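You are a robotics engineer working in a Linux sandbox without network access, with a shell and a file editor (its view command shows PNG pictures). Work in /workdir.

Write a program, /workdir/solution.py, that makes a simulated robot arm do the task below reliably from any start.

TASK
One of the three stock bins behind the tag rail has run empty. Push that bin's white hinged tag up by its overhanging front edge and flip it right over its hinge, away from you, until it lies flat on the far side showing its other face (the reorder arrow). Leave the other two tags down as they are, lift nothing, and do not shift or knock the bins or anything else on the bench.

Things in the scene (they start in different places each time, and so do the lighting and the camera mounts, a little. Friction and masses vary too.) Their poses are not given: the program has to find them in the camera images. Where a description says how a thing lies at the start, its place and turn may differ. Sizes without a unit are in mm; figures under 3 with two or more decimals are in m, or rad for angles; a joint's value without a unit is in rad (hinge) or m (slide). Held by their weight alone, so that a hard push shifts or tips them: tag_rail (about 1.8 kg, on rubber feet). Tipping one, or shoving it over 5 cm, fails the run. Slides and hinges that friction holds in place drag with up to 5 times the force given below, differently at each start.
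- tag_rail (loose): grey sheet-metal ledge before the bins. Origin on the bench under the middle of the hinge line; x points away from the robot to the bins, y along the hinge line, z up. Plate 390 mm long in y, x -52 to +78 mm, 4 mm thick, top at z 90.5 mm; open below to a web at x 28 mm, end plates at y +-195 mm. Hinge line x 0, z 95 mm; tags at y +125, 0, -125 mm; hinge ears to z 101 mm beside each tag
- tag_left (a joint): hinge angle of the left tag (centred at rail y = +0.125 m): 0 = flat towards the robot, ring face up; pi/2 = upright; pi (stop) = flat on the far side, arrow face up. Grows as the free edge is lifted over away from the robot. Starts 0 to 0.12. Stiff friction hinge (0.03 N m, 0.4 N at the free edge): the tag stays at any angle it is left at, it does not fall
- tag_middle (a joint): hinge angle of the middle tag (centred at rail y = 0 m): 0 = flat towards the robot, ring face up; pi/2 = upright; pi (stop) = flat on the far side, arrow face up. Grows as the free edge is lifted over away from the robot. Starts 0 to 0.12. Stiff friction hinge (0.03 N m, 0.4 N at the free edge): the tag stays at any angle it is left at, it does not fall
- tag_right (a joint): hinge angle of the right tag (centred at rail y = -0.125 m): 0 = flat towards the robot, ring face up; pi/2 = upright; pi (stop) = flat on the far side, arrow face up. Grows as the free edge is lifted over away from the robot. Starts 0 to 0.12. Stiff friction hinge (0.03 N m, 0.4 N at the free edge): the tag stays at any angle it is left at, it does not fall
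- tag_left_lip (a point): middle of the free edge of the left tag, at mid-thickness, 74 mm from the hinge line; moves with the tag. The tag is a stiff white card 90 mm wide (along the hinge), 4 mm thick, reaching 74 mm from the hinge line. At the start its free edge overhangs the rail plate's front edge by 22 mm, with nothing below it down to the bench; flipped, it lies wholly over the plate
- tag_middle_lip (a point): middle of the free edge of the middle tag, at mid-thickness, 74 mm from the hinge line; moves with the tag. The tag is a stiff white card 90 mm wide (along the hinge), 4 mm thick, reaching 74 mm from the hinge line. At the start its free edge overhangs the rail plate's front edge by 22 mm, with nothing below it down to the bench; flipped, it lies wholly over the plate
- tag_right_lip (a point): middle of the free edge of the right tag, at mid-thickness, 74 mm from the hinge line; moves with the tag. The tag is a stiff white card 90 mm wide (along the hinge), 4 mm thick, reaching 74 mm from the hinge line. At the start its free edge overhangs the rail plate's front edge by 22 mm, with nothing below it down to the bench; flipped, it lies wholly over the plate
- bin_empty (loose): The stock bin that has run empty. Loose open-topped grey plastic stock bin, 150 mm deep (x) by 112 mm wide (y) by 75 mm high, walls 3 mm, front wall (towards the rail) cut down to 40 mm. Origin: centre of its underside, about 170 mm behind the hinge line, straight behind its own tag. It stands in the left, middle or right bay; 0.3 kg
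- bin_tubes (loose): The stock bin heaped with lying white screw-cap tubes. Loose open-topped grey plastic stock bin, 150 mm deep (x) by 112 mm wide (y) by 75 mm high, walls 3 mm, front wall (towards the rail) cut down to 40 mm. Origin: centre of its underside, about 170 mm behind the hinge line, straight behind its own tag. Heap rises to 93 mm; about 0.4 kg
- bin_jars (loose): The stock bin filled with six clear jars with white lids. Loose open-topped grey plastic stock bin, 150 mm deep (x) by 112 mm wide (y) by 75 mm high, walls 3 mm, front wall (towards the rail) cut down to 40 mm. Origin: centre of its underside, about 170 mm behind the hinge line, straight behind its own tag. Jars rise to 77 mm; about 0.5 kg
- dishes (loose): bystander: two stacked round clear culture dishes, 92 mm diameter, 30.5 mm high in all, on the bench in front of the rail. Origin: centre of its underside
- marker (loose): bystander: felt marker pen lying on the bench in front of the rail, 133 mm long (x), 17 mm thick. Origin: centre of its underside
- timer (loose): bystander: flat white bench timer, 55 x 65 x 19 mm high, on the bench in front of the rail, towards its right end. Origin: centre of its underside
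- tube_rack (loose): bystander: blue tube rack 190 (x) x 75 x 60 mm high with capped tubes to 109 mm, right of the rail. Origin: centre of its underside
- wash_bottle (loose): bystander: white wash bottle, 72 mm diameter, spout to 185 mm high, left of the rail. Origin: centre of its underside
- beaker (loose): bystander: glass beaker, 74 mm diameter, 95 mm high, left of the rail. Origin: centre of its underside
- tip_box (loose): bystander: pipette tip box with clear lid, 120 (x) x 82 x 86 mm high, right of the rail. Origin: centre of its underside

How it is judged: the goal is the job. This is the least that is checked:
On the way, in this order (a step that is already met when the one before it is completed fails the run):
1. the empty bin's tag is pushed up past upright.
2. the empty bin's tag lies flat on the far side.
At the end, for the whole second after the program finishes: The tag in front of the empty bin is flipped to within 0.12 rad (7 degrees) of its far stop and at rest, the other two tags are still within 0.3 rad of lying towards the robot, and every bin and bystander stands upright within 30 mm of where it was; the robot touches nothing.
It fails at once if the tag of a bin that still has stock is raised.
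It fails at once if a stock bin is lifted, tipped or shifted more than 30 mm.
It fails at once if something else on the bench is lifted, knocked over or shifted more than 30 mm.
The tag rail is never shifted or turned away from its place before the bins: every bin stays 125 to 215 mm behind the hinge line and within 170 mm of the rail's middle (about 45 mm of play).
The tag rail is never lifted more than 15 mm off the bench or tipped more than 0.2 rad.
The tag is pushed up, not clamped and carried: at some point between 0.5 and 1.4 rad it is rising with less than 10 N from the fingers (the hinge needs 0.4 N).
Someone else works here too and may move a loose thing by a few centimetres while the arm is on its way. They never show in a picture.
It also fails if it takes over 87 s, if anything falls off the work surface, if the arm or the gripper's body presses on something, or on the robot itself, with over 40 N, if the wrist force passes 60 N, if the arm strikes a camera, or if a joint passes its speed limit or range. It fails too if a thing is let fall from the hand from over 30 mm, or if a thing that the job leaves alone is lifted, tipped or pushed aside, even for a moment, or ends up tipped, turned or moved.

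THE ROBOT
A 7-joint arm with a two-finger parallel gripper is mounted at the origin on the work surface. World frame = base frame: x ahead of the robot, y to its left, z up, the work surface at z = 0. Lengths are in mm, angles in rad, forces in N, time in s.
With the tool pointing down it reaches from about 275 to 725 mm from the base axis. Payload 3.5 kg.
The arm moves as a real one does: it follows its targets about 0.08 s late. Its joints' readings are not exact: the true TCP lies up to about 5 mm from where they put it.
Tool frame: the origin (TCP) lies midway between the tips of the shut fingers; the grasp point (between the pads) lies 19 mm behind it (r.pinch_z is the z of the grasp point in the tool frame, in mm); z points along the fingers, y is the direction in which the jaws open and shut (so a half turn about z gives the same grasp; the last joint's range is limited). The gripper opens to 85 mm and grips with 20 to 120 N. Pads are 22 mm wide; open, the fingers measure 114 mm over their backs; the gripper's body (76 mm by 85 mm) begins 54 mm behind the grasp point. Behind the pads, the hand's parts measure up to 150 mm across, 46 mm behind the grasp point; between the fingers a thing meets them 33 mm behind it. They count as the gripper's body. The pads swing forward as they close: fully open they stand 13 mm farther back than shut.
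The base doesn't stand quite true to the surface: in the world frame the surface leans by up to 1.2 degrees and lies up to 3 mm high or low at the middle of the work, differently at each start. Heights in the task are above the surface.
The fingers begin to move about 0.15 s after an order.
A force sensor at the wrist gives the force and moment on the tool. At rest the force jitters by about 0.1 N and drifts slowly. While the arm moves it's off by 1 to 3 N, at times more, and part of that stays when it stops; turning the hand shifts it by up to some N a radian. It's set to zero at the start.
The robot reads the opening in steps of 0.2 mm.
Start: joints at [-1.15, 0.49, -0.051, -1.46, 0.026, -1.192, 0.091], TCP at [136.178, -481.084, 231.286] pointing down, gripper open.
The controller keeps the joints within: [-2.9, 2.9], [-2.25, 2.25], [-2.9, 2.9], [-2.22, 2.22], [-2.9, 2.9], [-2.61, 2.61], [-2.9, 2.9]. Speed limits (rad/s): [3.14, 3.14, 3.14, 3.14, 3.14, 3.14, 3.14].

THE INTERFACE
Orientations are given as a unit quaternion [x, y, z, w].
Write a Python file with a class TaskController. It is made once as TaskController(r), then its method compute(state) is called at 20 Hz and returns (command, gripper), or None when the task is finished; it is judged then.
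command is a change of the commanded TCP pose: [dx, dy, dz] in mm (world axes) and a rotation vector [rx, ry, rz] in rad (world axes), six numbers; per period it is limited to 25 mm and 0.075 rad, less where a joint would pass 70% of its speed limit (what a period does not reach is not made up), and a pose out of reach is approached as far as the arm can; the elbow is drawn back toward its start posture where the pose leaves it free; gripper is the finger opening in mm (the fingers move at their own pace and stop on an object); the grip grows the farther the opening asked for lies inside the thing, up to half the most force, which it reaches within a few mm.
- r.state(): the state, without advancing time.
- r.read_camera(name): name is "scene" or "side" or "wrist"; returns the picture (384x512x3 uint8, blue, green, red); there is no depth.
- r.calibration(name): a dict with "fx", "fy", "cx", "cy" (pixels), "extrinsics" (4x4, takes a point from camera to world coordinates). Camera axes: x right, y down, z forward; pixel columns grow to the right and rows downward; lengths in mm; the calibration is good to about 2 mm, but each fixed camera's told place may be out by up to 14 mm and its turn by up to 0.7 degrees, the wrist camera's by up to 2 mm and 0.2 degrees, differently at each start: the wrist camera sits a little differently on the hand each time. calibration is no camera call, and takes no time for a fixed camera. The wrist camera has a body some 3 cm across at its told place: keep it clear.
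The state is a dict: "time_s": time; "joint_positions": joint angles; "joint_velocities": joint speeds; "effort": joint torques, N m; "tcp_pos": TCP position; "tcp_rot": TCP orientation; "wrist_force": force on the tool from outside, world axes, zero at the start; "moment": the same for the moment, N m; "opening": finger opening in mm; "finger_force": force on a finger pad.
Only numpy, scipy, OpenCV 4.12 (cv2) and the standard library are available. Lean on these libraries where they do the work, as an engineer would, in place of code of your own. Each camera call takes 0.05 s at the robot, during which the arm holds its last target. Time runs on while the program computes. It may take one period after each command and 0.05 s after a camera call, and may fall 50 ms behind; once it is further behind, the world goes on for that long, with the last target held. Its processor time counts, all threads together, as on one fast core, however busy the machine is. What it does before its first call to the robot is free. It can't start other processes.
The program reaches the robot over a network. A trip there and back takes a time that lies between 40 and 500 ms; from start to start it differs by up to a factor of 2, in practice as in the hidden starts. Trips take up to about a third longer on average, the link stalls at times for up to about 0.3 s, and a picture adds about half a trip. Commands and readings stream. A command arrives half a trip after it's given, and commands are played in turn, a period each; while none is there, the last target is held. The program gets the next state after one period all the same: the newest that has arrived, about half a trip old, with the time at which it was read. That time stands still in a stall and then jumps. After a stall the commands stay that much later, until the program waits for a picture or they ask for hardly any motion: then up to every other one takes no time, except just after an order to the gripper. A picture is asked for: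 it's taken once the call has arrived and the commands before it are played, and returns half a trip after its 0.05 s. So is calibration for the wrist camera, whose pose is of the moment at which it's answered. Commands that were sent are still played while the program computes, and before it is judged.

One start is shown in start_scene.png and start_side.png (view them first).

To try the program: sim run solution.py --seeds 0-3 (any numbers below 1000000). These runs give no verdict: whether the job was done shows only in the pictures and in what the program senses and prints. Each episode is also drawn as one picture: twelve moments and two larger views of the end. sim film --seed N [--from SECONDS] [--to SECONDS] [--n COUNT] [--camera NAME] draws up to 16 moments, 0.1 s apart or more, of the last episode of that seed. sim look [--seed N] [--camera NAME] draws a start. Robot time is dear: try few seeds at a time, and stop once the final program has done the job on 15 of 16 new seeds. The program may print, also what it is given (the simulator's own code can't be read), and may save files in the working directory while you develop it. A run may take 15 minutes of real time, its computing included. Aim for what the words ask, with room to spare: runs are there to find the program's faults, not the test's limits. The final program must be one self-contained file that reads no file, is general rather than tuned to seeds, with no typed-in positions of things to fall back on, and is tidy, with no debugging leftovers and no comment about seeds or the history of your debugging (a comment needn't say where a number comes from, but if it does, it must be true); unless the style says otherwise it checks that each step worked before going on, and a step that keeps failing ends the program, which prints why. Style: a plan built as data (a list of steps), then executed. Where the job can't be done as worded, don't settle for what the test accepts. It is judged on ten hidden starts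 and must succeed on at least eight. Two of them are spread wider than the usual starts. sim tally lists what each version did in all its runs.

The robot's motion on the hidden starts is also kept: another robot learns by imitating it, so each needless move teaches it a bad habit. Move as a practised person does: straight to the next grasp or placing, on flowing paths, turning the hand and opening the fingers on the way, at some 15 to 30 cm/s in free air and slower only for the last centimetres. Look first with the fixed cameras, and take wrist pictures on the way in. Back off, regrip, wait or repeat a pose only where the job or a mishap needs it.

View /workdir/start_scene.png

View /workdir/start_side.png

```bash
cd /workdir; ls -la; sim --help; sim run --help; sim look --help; sim film --help; nproc; python3 -V
```

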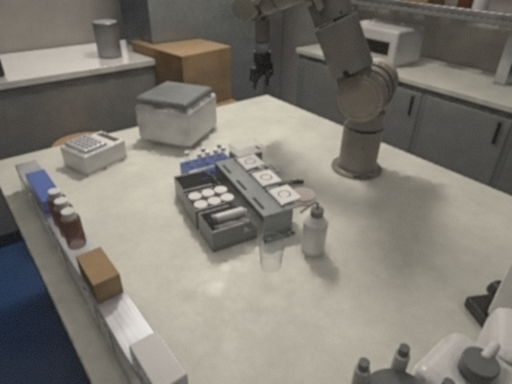

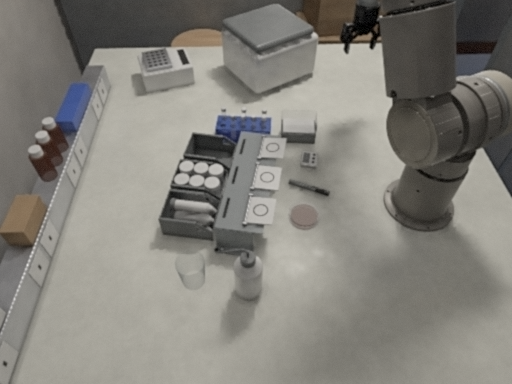

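```text
total 492
drwxr-xr-x  3 agent agent   4096 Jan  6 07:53 .
drwxr-xr-x 23 root  root    4096 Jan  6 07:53 ..
drwxr-xr-x  2 agent agent   4096 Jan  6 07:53 pics
-rw-r--r--  1 agent agent 246239 Jan  1  1970 start_scene.png
-rw-r--r--  1 agent agent 239150 Jan  1  1970 start_side.png
usage: sim [-h] {run,look,film,tally} ...

positional arguments:
  {run,look,film,tally}

options:
  -h, --help            show this help message and exit
usage: sim run [-h] [--seeds SEEDS] [--film] program

positional arguments:
  program

options:
  -h, --help     show this help message and exit
  --seeds SEEDS
  --film
usage: sim look [-h] [--seed SEED] [--camera CAMERA]

options:
  -h, --help       show this help message and exit
  --seed SEED
  --camera CAMERA
usage: sim film [-h] [--seed SEED] [--from START] [--to STOP] [--n N]
                [--camera CAMERA]

options:
  -h, --help       show this help message and exit
  --seed SEED
  --from START
  --to STOP
  --n N
  --camera CAMERA
4
Python 3.13.15
```

```bash
cd /workdir; for s in 0 1 2 3 4 5; do sim look --seed $s; done; sim look --seed 0 --camera wrist; ls -la pics; python3 -c "import numpy,scipy,cv2;print(numpy.__version__,scipy.__version__,cv2.__version__)"; sim tally
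```

```text
picture: /workdir/pics/look_1.png
picture: /workdir/pics/look_2.png
picture: /workdir/pics/look_3.png
picture: /workdir/pics/look_4.png
picture: /workdir/pics/look_5.png
picture: /workdir/pics/look_6.png
picture: /workdir/pics/look_7.png
total 1700
drwxr-xr-x 2 agent agent   4096 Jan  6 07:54 .
drwxr-xr-x 3 agent agent   4096 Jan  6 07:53 ..
-rw-r--r-- 1 agent agent 236807 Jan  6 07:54 look_1.png
-rw-r--r-- 1 agent agent 248894 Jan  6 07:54 look_2.png
-rw-r--r-- 1 agent agent 241986 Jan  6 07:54 look_3.png
-rw-r--r-- 1 agent agent 243624 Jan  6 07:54 look_4.png
-rw-r--r-- 1 agent agent 245333 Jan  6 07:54 look_5.png
-rw-r--r-- 1 agent agent 246173 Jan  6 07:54 look_6.png
-rw-r--r-- 1 agent agent 257907 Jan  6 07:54 look_7.png
2.3.5 1.16.1 4.12.0
no runs yet
```

```bash
cd /workdir; python3 -c "
import cv2,numpy as np
im=[cv2.imread(f'pics/look_{i}.png') for i in range(1,8)]
print([i.shape for i in im])
im.append(im[0]*0)
cv2.imwrite('pics/m.png',np.vstack([np.hstack(im[:3]),np.hstack(im[3:6]),np.hstack(im[6:]+[im[7]])]))"
```

View /workdir/pics/m.png

```text
[(384, 512, 3), (384, 512, 3), (384, 512, 3), (384, 512, 3), (384, 512, 3), (384, 512, 3), (384, 512, 3)]
```

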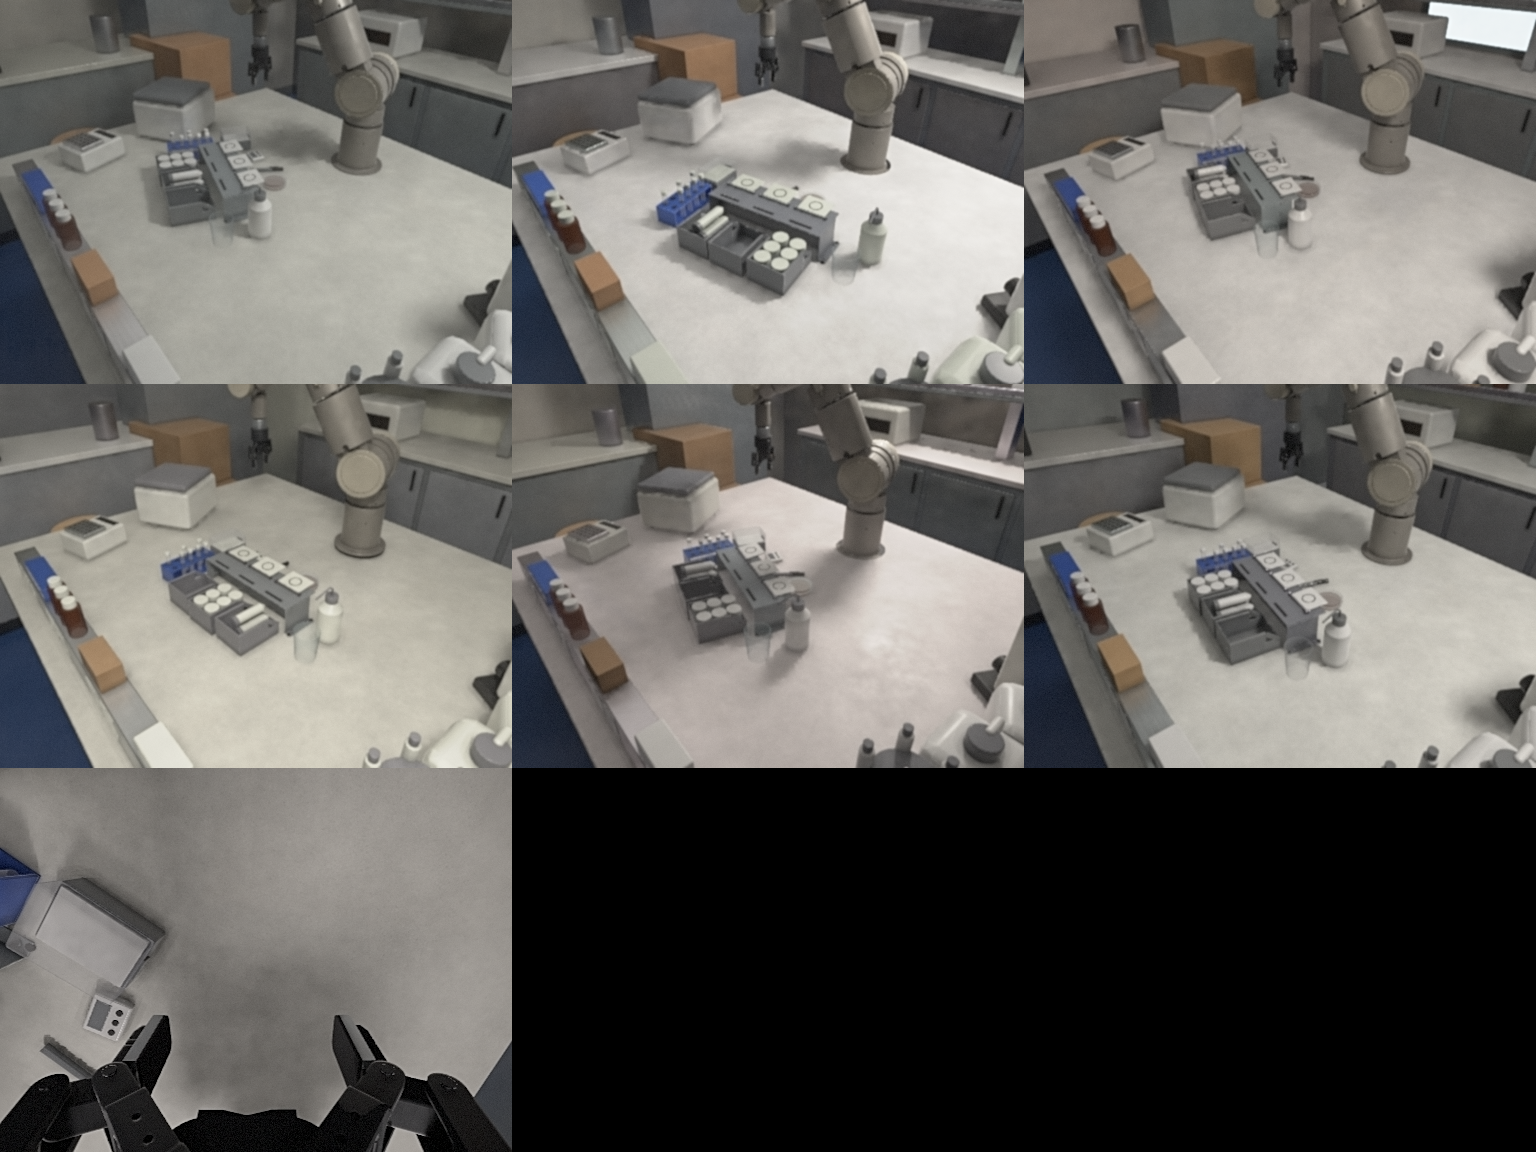

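```bash
cd /workdir; mkdir -p data dev; cat > dev/probe0.py <<'E'
import numpy as np, pickle, time
class TaskController:
    def __init__(s,r):
        s.r=r
    def compute(s,st):
        np.set_printoptions(precision=3,suppress=True)
        print(st)
        d={}
        for n in ('scene','side','wrist'):
            d[n]=(s.r.read_camera(n),s.r.calibration(n)); print(n,d[n][1], s.r.state()['time_s'])
        d['st']=st
        print([a for a in dir(s.r) if a[0]!='_'], s.r.pinch_z)
        pickle.dump(d,open('/workdir/data/p0_%d.pkl'%(time.time()*1000),'wb'))
        return None
E
sim run dev/probe0.py --seeds 0-1; ls data pics
```

```text
seed 0: ran (2.43 s)
  peaks (forces smoothed over 0.04 s; joint_speed as a share of its limit): {'wrist_N': 0.25, 'joint_speed': 0.0}
  printed:
    {'time_s': 0.0, 'joint_positions': array([-1.149,  0.498, -0.049, -1.467,  0.027, -1.192,  0.091]), 'joint_velocities': array([-0.002,  0.004, -0.   , -0.004,  0.002,  0.005,  0.   ]), 'effort': array([ -0.699, -63.879,  -7.441,  22.86 ,  -1.987,  -0.101,   0.009]), 'tcp_pos': array([ 135.907, -477.064,  225.239]), 'tcp_rot': array([ 0.798, -0.603, -0.006, -0.004]), 'wrist_force': array([0., 0., 0.]), 'moment': array([-0.003, -0.002, -0.005]), 'finger_force': 0.0, 'opening': 85.47}
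    scene {'fx': 396.9484038154834, 'fy': 396.9484038154834, 'cx': 257.5698571462454, 'cy': 189.69180617085212, 'extrinsics': array([[  -0.781,    0.334,   -0.529, 1213.144],
           [   0.625,    0.446,   -0.641,  856.853],
           [   0.022,   -0.831,   -0.556,  825.558],
           [   0.   ,    0.   ,    0.   ,    1.   ]])} 0.225
    side {'fx': 402.159957314141, 'fy': 402.159957314141, 'cx': 253.60609495785687, 'cy': 190.5933548724748, 'extrinsics': array([[ -1.   ,  -0.015,  -0.014, 545.482],
           [ -0.002,   0.758,  -0.652, 732.129],
           [  0.021,  -0.652,  -0.758, 946.991],
           [  0.   ,   0.   ,   0.   ,   1.   ]])} 0.55
    wrist {'fx': 284.36701753074834, 'fy': 284.36701753074834, 'cx': 258.9058888626552, 'cy': 187.3165437383842, 'extrinsics': array([[  -0.962,   -0.257,   -0.093,  155.397],
           [  -0.273,    0.904,    0.329, -562.486],
           [  -0.001,    0.342,   -0.94 ,  365.858],
           [   0.   ,    0.   ,    0.   ,    1.   ]])} 1.05
    ['IKError', 'calibration', 'pinch_z', 'read_camera', 'state'] -18.700000000000003
seed 1: ran (2.61 s)
  peaks (forces smoothed over 0.04 s; joint_speed as a share of its limit): {'wrist_N': 0.17, 'joint_speed': 0.0}
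  printed:
    {'time_s': 0.0, 'joint_positions': array([-1.15 ,  0.498, -0.049, -1.46 ,  0.027, -1.192,  0.091]), 'joint_velocities': array([-0.002,  0.001,  0.004,  0.002,  0.002,  0.002,  0.001]), 'effort': array([  0.758, -63.991,  -6.845,  27.381,  -1.918,  -0.097,   0.009]), 'tcp_pos': array([ 136.855, -479.981,  227.162]), 'tcp_rot': array([ 0.798, -0.603, -0.003, -0.003]), 'wrist_force': array([0., 0., 0.]), 'moment': array([ 0.005, -0.011,  0.003]), 'finger_force': 0.0, 'opening': 85.47}
    scene {'fx': 396.9484038154834, 'fy': 396.9484038154834, 'cx': 257.5698571462454, 'cy': 189.69180617085212, 'extrinsics': array([[  -0.772,    0.325,   -0.546, 1231.698],
           [   0.636,    0.422,   -0.647,  847.746],
           [   0.02 ,   -0.846,   -0.532,  754.769],
           [   0.   ,    0.   ,    0.   ,    1.   ]])} 0.2417
    side {'fx': 402.159957314141, 'fy': 402.159957314141, 'cx': 253.60609495785687, 'cy': 190.5933548724748, 'extrinsics': array([[ -0.999,   0.025,  -0.029, 560.695],
           [  0.038,   0.751,  -0.66 , 757.165],
           [  0.006,  -0.66 ,  -0.751, 950.008],
           [  0.   ,   0.   ,   0.   ,   1.   ]])} 0.6167
    wrist {'fx': 284.36701753074834, 'fy': 284.36701753074834, 'cx': 258.9058888626552, 'cy': 187.3165437383842, 'extrinsics': array([[  -0.962,   -0.257,   -0.091,  156.027],
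           [  -0.273,    0.906,    0.324, -564.564],
           [  -0.001,    0.336,   -0.942,  368.328],
           [   0.   ,    0.   ,    0.   ,    1.   ]])} 1.2167
    ['IKError', 'calibration', 'pinch_z', 'read_camera', 'state'] -18.700000000000003
2 run
data:
p0_1799222111516.pkl
p0_1799222111527.pkl

pics:
look_1.png
look_2.png
look_3.png
look_4.png
look_5.png
look_6.png
look_7.png
m.png
```

```bash
cd /workdir; cat > dev/rect.py <<'E'
import numpy as np,cv2,pickle,glob
def rect(im,c,z,x0=250,x1=950,y0=-400,y1=400,s=1.0):
    X,Y=np.meshgrid(np.arange(x0,x1,s),np.arange(y0,y1,s),indexing='ij')
    P=np.stack([X,Y,X*0+z],-1)
    T=c['extrinsics'];q=(P-T[:3,3])@T[:3,:3]
    return cv2.remap(im,(q[...,0]/q[...,2]*c['fx']+c['cx']).astype('f4'),(q[...,1]/q[...,2]*c['fy']+c['cy']).astype('f4'),cv2.INTER_CUBIC)
if __name__=='__main__':
    rows=[]
    for f in sorted(glob.glob('data/p0*')):
        d=pickle.load(open(f,'rb'))
        rows.append(np.hstack([rect(*d[n],97) for n in('scene','side')]))
    cv2.imwrite('pics/m.png',np.vstack(rows))
E
python3 dev/rect.py
```

View /workdir/pics/m.png

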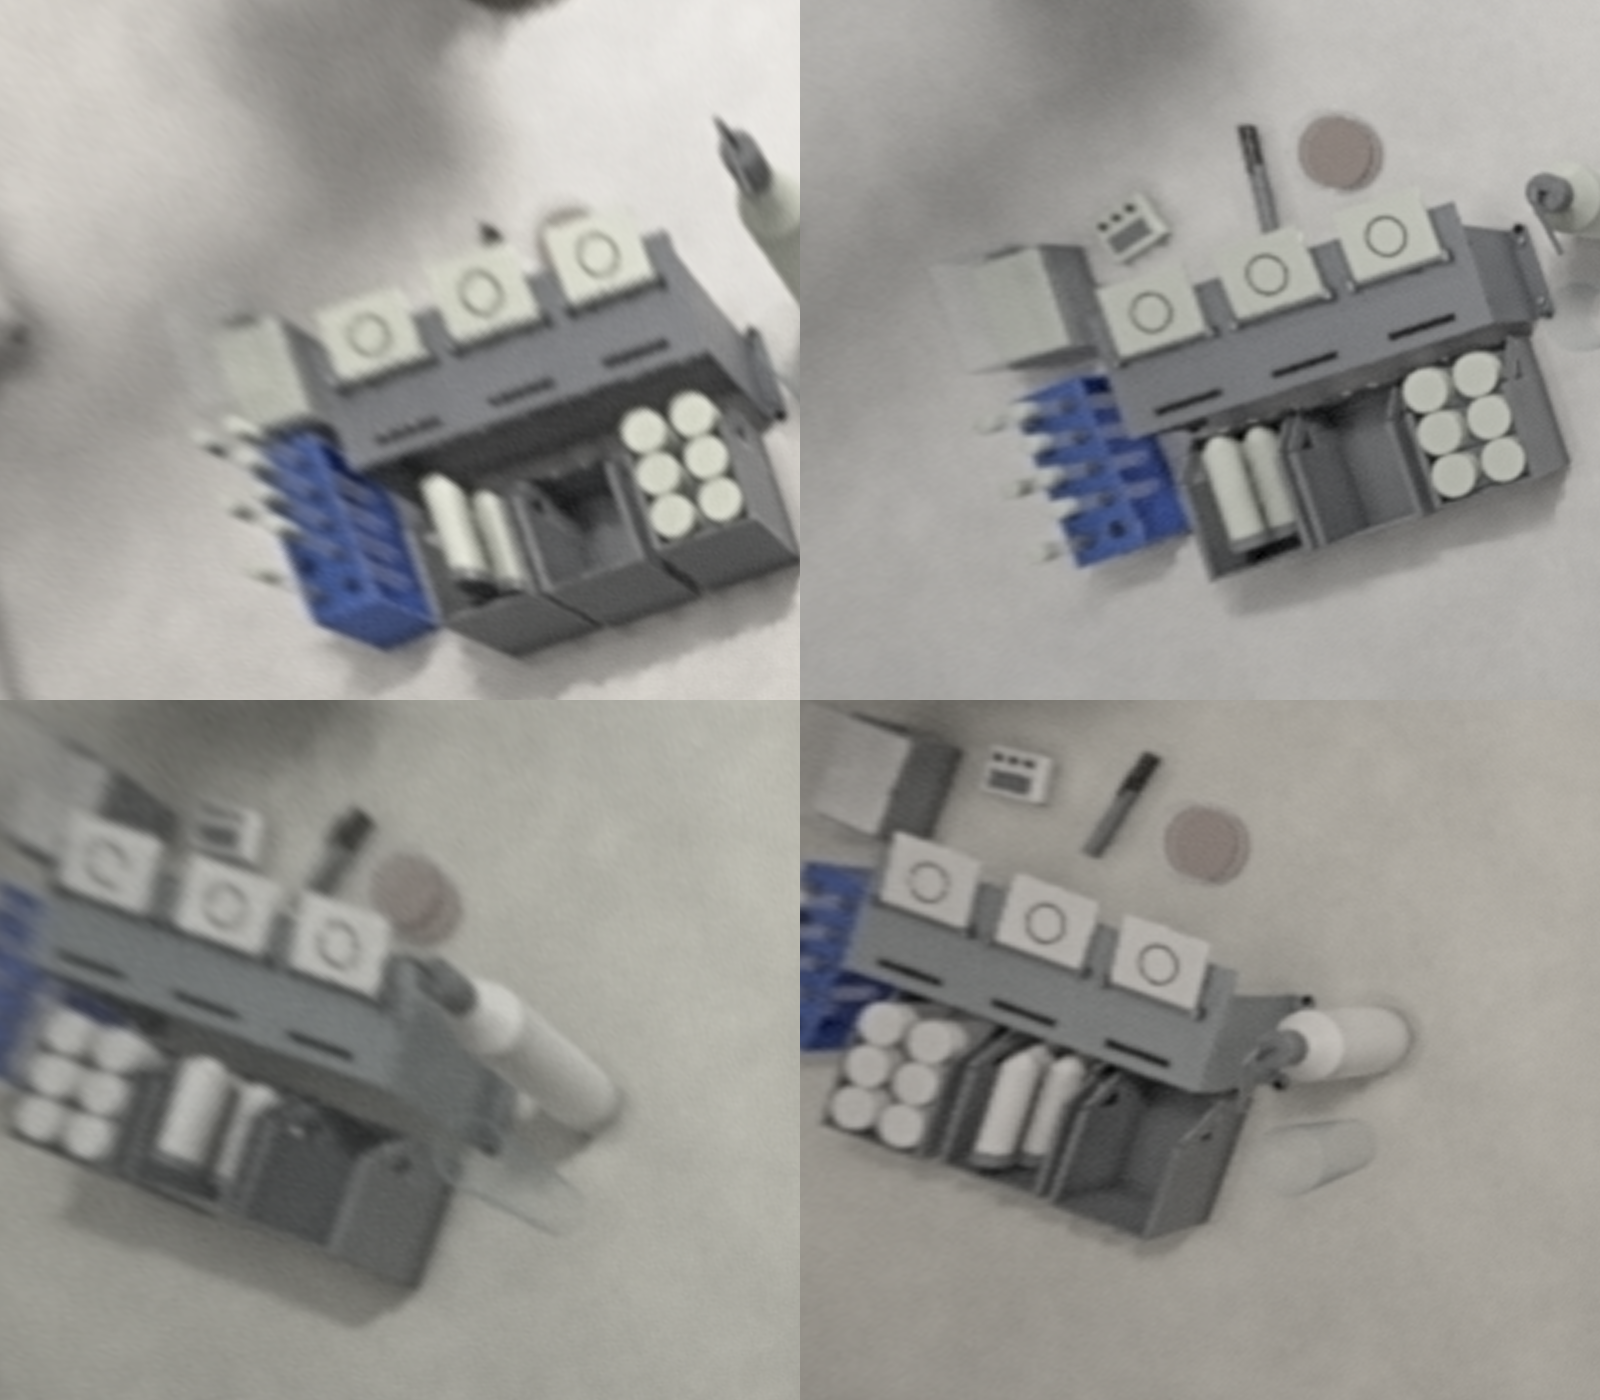

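```bash
cd /workdir; cat > dev/common.py <<'E'
import numpy as np, cv2
from scipy.spatial.transform import Rotation as Rot
TAG_Y=(125.,0.,-125.)
def project(cal,P):
    T=cal['extrinsics'];q=(P-T[:3,3])@T[:3,:3]
    return np.stack([q[...,0]/q[...,2]*cal['fx']+cal['cx'],q[...,1]/q[...,2]*cal['fy']+cal['cy']],-1)
def sample(g,cal,P):
    uv=project(cal,P).astype('f4')
    return cv2.remap(g,uv,None,cv2.INTER_LINEAR,borderMode=cv2.BORDER_REPLICATE)
CELL=4.
def templates():
    out=[]
    f=4
    a=(np.arange(111*f)-(111*f-1)/2)*CELL/f
    X,Y=np.meshgrid(a,a,indexing='ij')
    for yaw in np.radians(np.arange(-60,61,3)):
        x=X*np.cos(yaw)+Y*np.sin(yaw);y=-X*np.sin(yaw)+Y*np.cos(yaw)
        m=(x>-50)&(x<76)&(abs(y)<193)
        v=np.full(x.shape,.5)
        for ty in TAG_Y:
            t=(x>-74)&(x<0)&(abs(y-ty)<45); m|=t; v[t]=1
            v[abs(np.hypot(x+38,y-ty)-19.5)<1.5]=.1
            v[(abs(x-60)<4)&(abs(y-ty)<31)]=.1
        w=cv2.resize(m.astype('f4'),(111,111),interpolation=cv2.INTER_AREA)>.9
        v=cv2.resize(v.astype('f4'),(111,111),interpolation=cv2.INTER_AREA)
        out.append((yaw,v,w.astype('f4')))
    return out
def find(im,cal,tm):
    g=cv2.cvtColor(im,cv2.COLOR_BGR2GRAY).astype('f4')
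    xs=np.arange(100,1000,CELL);ys=np.arange(-620,620,CELL)
    X,Y=np.meshgrid(xs,ys,indexing='ij')
    top=sample(g,cal,np.stack([X,Y,X*0+95],-1))
    best=(-1,)
    for yaw,v,w in tm:
        s=np.nan_to_num(cv2.matchTemplate(top,v,cv2.TM_CCOEFF_NORMED,mask=w),posinf=0,neginf=0)
        i,j=np.unravel_index(s.argmax(),s.shape)
        if s[i,j]>best[0]: best=(s[i,j],xs[i+55],ys[j+55],yaw)
    return best
def frame(x,y,yaw):
    T=np.eye(4);T[:3,:3]=Rot.from_euler('z',yaw).as_matrix();T[:2,3]=x,y;return T
def tf(T,P): return np.asarray(P,float)@T[:3,:3].T+T[:3,3]
def fill(im,cal,T):
    g=cv2.cvtColor(im,cv2.COLOR_BGR2GRAY).astype('f4')
    o=[]
    for ty in TAG_Y:
        X,Y=np.meshgrid(np.arange(125,220,4.),np.arange(-36,37,4.)+ty)
        b=sample(g,cal,tf(T,np.stack([X,Y,X*0+76],-1)))
        X,Y=np.meshgrid(np.arange(-60,-10,4.),np.arange(-36,37,4.)+ty)
        w=np.median(sample(g,cal,tf(T,np.stack([X,Y,X*0+97],-1))))
        o.append(np.percentile(b,80)/w)
    return np.array(o)
E
cat > dev/t1.py <<'E'
import sys;sys.path.insert(0,'dev')
from common import *
import pickle,glob,time
cv2.setNumThreads(1)
tm=templates()
for f in sorted(glob.glob('data/p0*')):
    d=pickle.load(open(f,'rb'))
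    for n in('scene','side'):
        t=time.time();b=find(*d[n],tm);print(n,np.round(b,2),time.time()-t,fill(*d[n],frame(*b[1:])))
E
python3 dev/t1.py
cp dev/common.py dev/probe1.py; cat >> dev/probe1.py <<'E'
import pickle,time
class TaskController:
    def __init__(s,r):
        s.r=r;s.tm=templates();s.g=s.run();s.d={'log':[],'w':[]}
    def compute(s,st):
        s.st=st
        o=next(s.g,None)
        s.d['log'].append((st,o))
        if o is None: pickle.dump(s.d,open('/workdir/data/p1_%d.pkl'%(s.key),'wb'))
        return o
    def go(s,p,R,T):
        p0,R0=s.p.copy(),s.R
        cyl=lambda p:np.array([np.hypot(*p[:2]),np.arctan2(p[1],p[0]),p[2]])
        n=int(T*20);rv=(R*R0.inv()).as_rotvec()
        for i in range(1,n+1):
            u=i/n;u=u*u*(3-2*u)
            c=cyl(p0)*(1-u)+cyl(p)*u
            q=np.array([c[0]*np.cos(c[1]),c[0]*np.sin(c[1]),c[2]]);Q=Rot.from_rotvec(rv*u)*R0
            yield np.r_[q-s.p,(Q*s.R.inv()).as_rotvec()],0.
            s.p,s.R=q,Q
    def run(s):
        for n in('scene','side'): s.d[n]=(s.r.read_camera(n),s.r.calibration(n))
        b=find(*s.d['side'],s.tm);T=frame(*b[1:]);f=fill(*s.d['side'],T);print(b,f);k=f.argmin()
        s.key=int(b[1]*1000+b[2])
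        s.d['T']=T;s.d['k']=k
        s.p=s.st['tcp_pos'].copy();s.R=Rot.from_quat(s.st['tcp_rot'])
        ori=lambda a:Rot.from_euler('z',b[3])*Rot.from_euler('y',-np.radians(a))*Rot.from_matrix(np.diag([1,-1,-1.]))*Rot.from_euler('z',0)
        for x,z,a,t in((-95,170,25,3.2),(-100,125,35,1.)):
            yield from s.go(tf(T,[x,TAG_Y[k],z]),ori(a),t)
            for i in range(3): yield np.zeros(6),0.
            im=s.r.read_camera('wrist');s1=s.r.state();c=s.r.calibration('wrist');s2=s.r.state()
            s.d['w'].append((im,c,s1,s2,s.p,s.R.as_quat()))
            print(s.st['time_s'],s1['time_s'],s2['time_s'],s2['tcp_pos']-s.p,s1['tcp_pos']-s.p,np.degrees((Rot.from_quat(s2['tcp_rot'])*s.R.inv()).as_rotvec()),s2['joint_positions'],s2['wrist_force'])
E
sim run dev/probe1.py --seeds 0-2
```

```text
scene [8.4e-01 5.8e+02 9.2e+01 3.1e-01] 0.33028626441955566 [0.9783116  0.44368935 0.9959083 ]
side [8.70e-01 5.56e+02 8.00e+01 3.10e-01] 0.32954859733581543 [0.97139156 0.5365435  0.9938088 ]
scene [ 8.30e-01  4.88e+02 -1.88e+02 -3.10e-01] 0.32536935806274414 [0.44552556 1.0165633  1.0461034 ]
side [ 8.20e-01  5.04e+02 -1.68e+02 -3.10e-01] 0.31136465072631836 [0.4366909 0.9874608 1.0245272]
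seed 0: ran (7.84 s, 0.32 s of it while the program computed)
  peaks (forces smoothed over 0.04 s; joint_speed as a share of its limit): {'wrist_N': 1.16, 'joint_speed': 0.43}
  printed:
    (np.float32(0.8243755), np.float64(504.0), np.float64(-168.0), np.float64(-0.3141592653589793)) [0.4366909 0.9874608 1.0245272]
    4.225 4.575 4.775 [ 0.51637343 -3.71561444  6.17674252] [ 0.87689013 -3.5363799   6.49641325] [-0.18415726 -0.83416191 -0.04339523] [ 0.65642651  0.40897962 -0.47849322 -2.16606415 -0.2237505  -0.22611233
      0.77224282] [-0.91281015 -0.32927904 -0.16129435]
    5.9167 6.275 6.4583 [ 0.48727396 -3.90871119  6.10766704] [ 0.65489845 -4.11730825  6.16363144] [-0.25142358 -0.80079242 -0.01926213] [ 0.7983517   0.63822705 -0.55934597 -2.21927201  0.55666609  0.14903816
      0.15689942] [-0.60232596 -0.20291823 -0.55708967]
seed 1: ran (8.09 s, 0.31 s of it while the program computed)
  peaks (forces smoothed over 0.04 s; joint_speed as a share of its limit): {'wrist_N': 1.75, 'joint_speed': 0.7}
  printed:
    (np.float32(0.8723995), np.float64(556.0), np.float64(80.0), np.float64(0.3141592653589793)) [0.97139156 0.5365435  0.9938088 ]
    4.3083 4.7083 4.9 [-0.51682393 -1.26416047  4.34847209] [-0.3854625  -1.28261288  4.38681205] [ 0.13609618 -0.48337288 -0.07714426] [ 0.17066913  0.2270288   0.00955064 -2.15871548  0.17567036 -0.31879916
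     -0.28807022] [-0.22673325  0.75773349  0.66409737]
    6.0917 6.4917 6.7 [-0.6796577  -1.03154761  6.62052888] [-0.68481163 -1.21025021  6.54542449] [-0.05450232  0.21299769 -0.00532323] [-0.10506828  0.30766415  0.04786585 -2.21132833  1.32339551 -0.20398841
     -1.63768396] [-0.15076339  0.64255544  0.35193099]
seed 2: ran (8.25 s, 0.33 s of it while the program computed)
  peaks (forces smoothed over 0.04 s; joint_speed as a share of its limit): {'wrist_N': 1.04, 'joint_speed': 0.3}
  printed:
    (np.float32(0.8131048), np.float64(544.0), np.float64(-112.0), np.float64(-0.2617993877991494)) [0.49017096 1.0455431  1.1218892 ]
    4.3583 4.775 5.0 [ 0.50293488 -3.7814831   6.17791276] [ 0.55067602 -3.8111135   6.35058373] [-0.13127559 -0.85030995 -0.0622496 ] [ 0.69275805  0.44851451 -0.41585479 -2.08815479 -0.28322323 -0.27295332
      0.86986008] [0.12837819 0.30453979 0.08617109]
    6.1583 6.5917 6.8417 [ 0.66048268 -3.69404463  6.21297428] [ 0.72109206 -3.38858156  6.19981893] [-0.18421145 -0.83977415 -0.0151081 ] [ 0.96188579  0.77161952 -0.6356447  -2.19046367  0.13964483  0.16360892
      0.69387471] [-0.15923352  0.17828412  0.18392462]
seed 0 drawn, picture: /workdir/pics/film_5_0.png
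seed 1 drawn, picture: /workdir/pics/film_5_1.png
seed 2 drawn, picture: /workdir/pics/film_5_2.png
3 run
```

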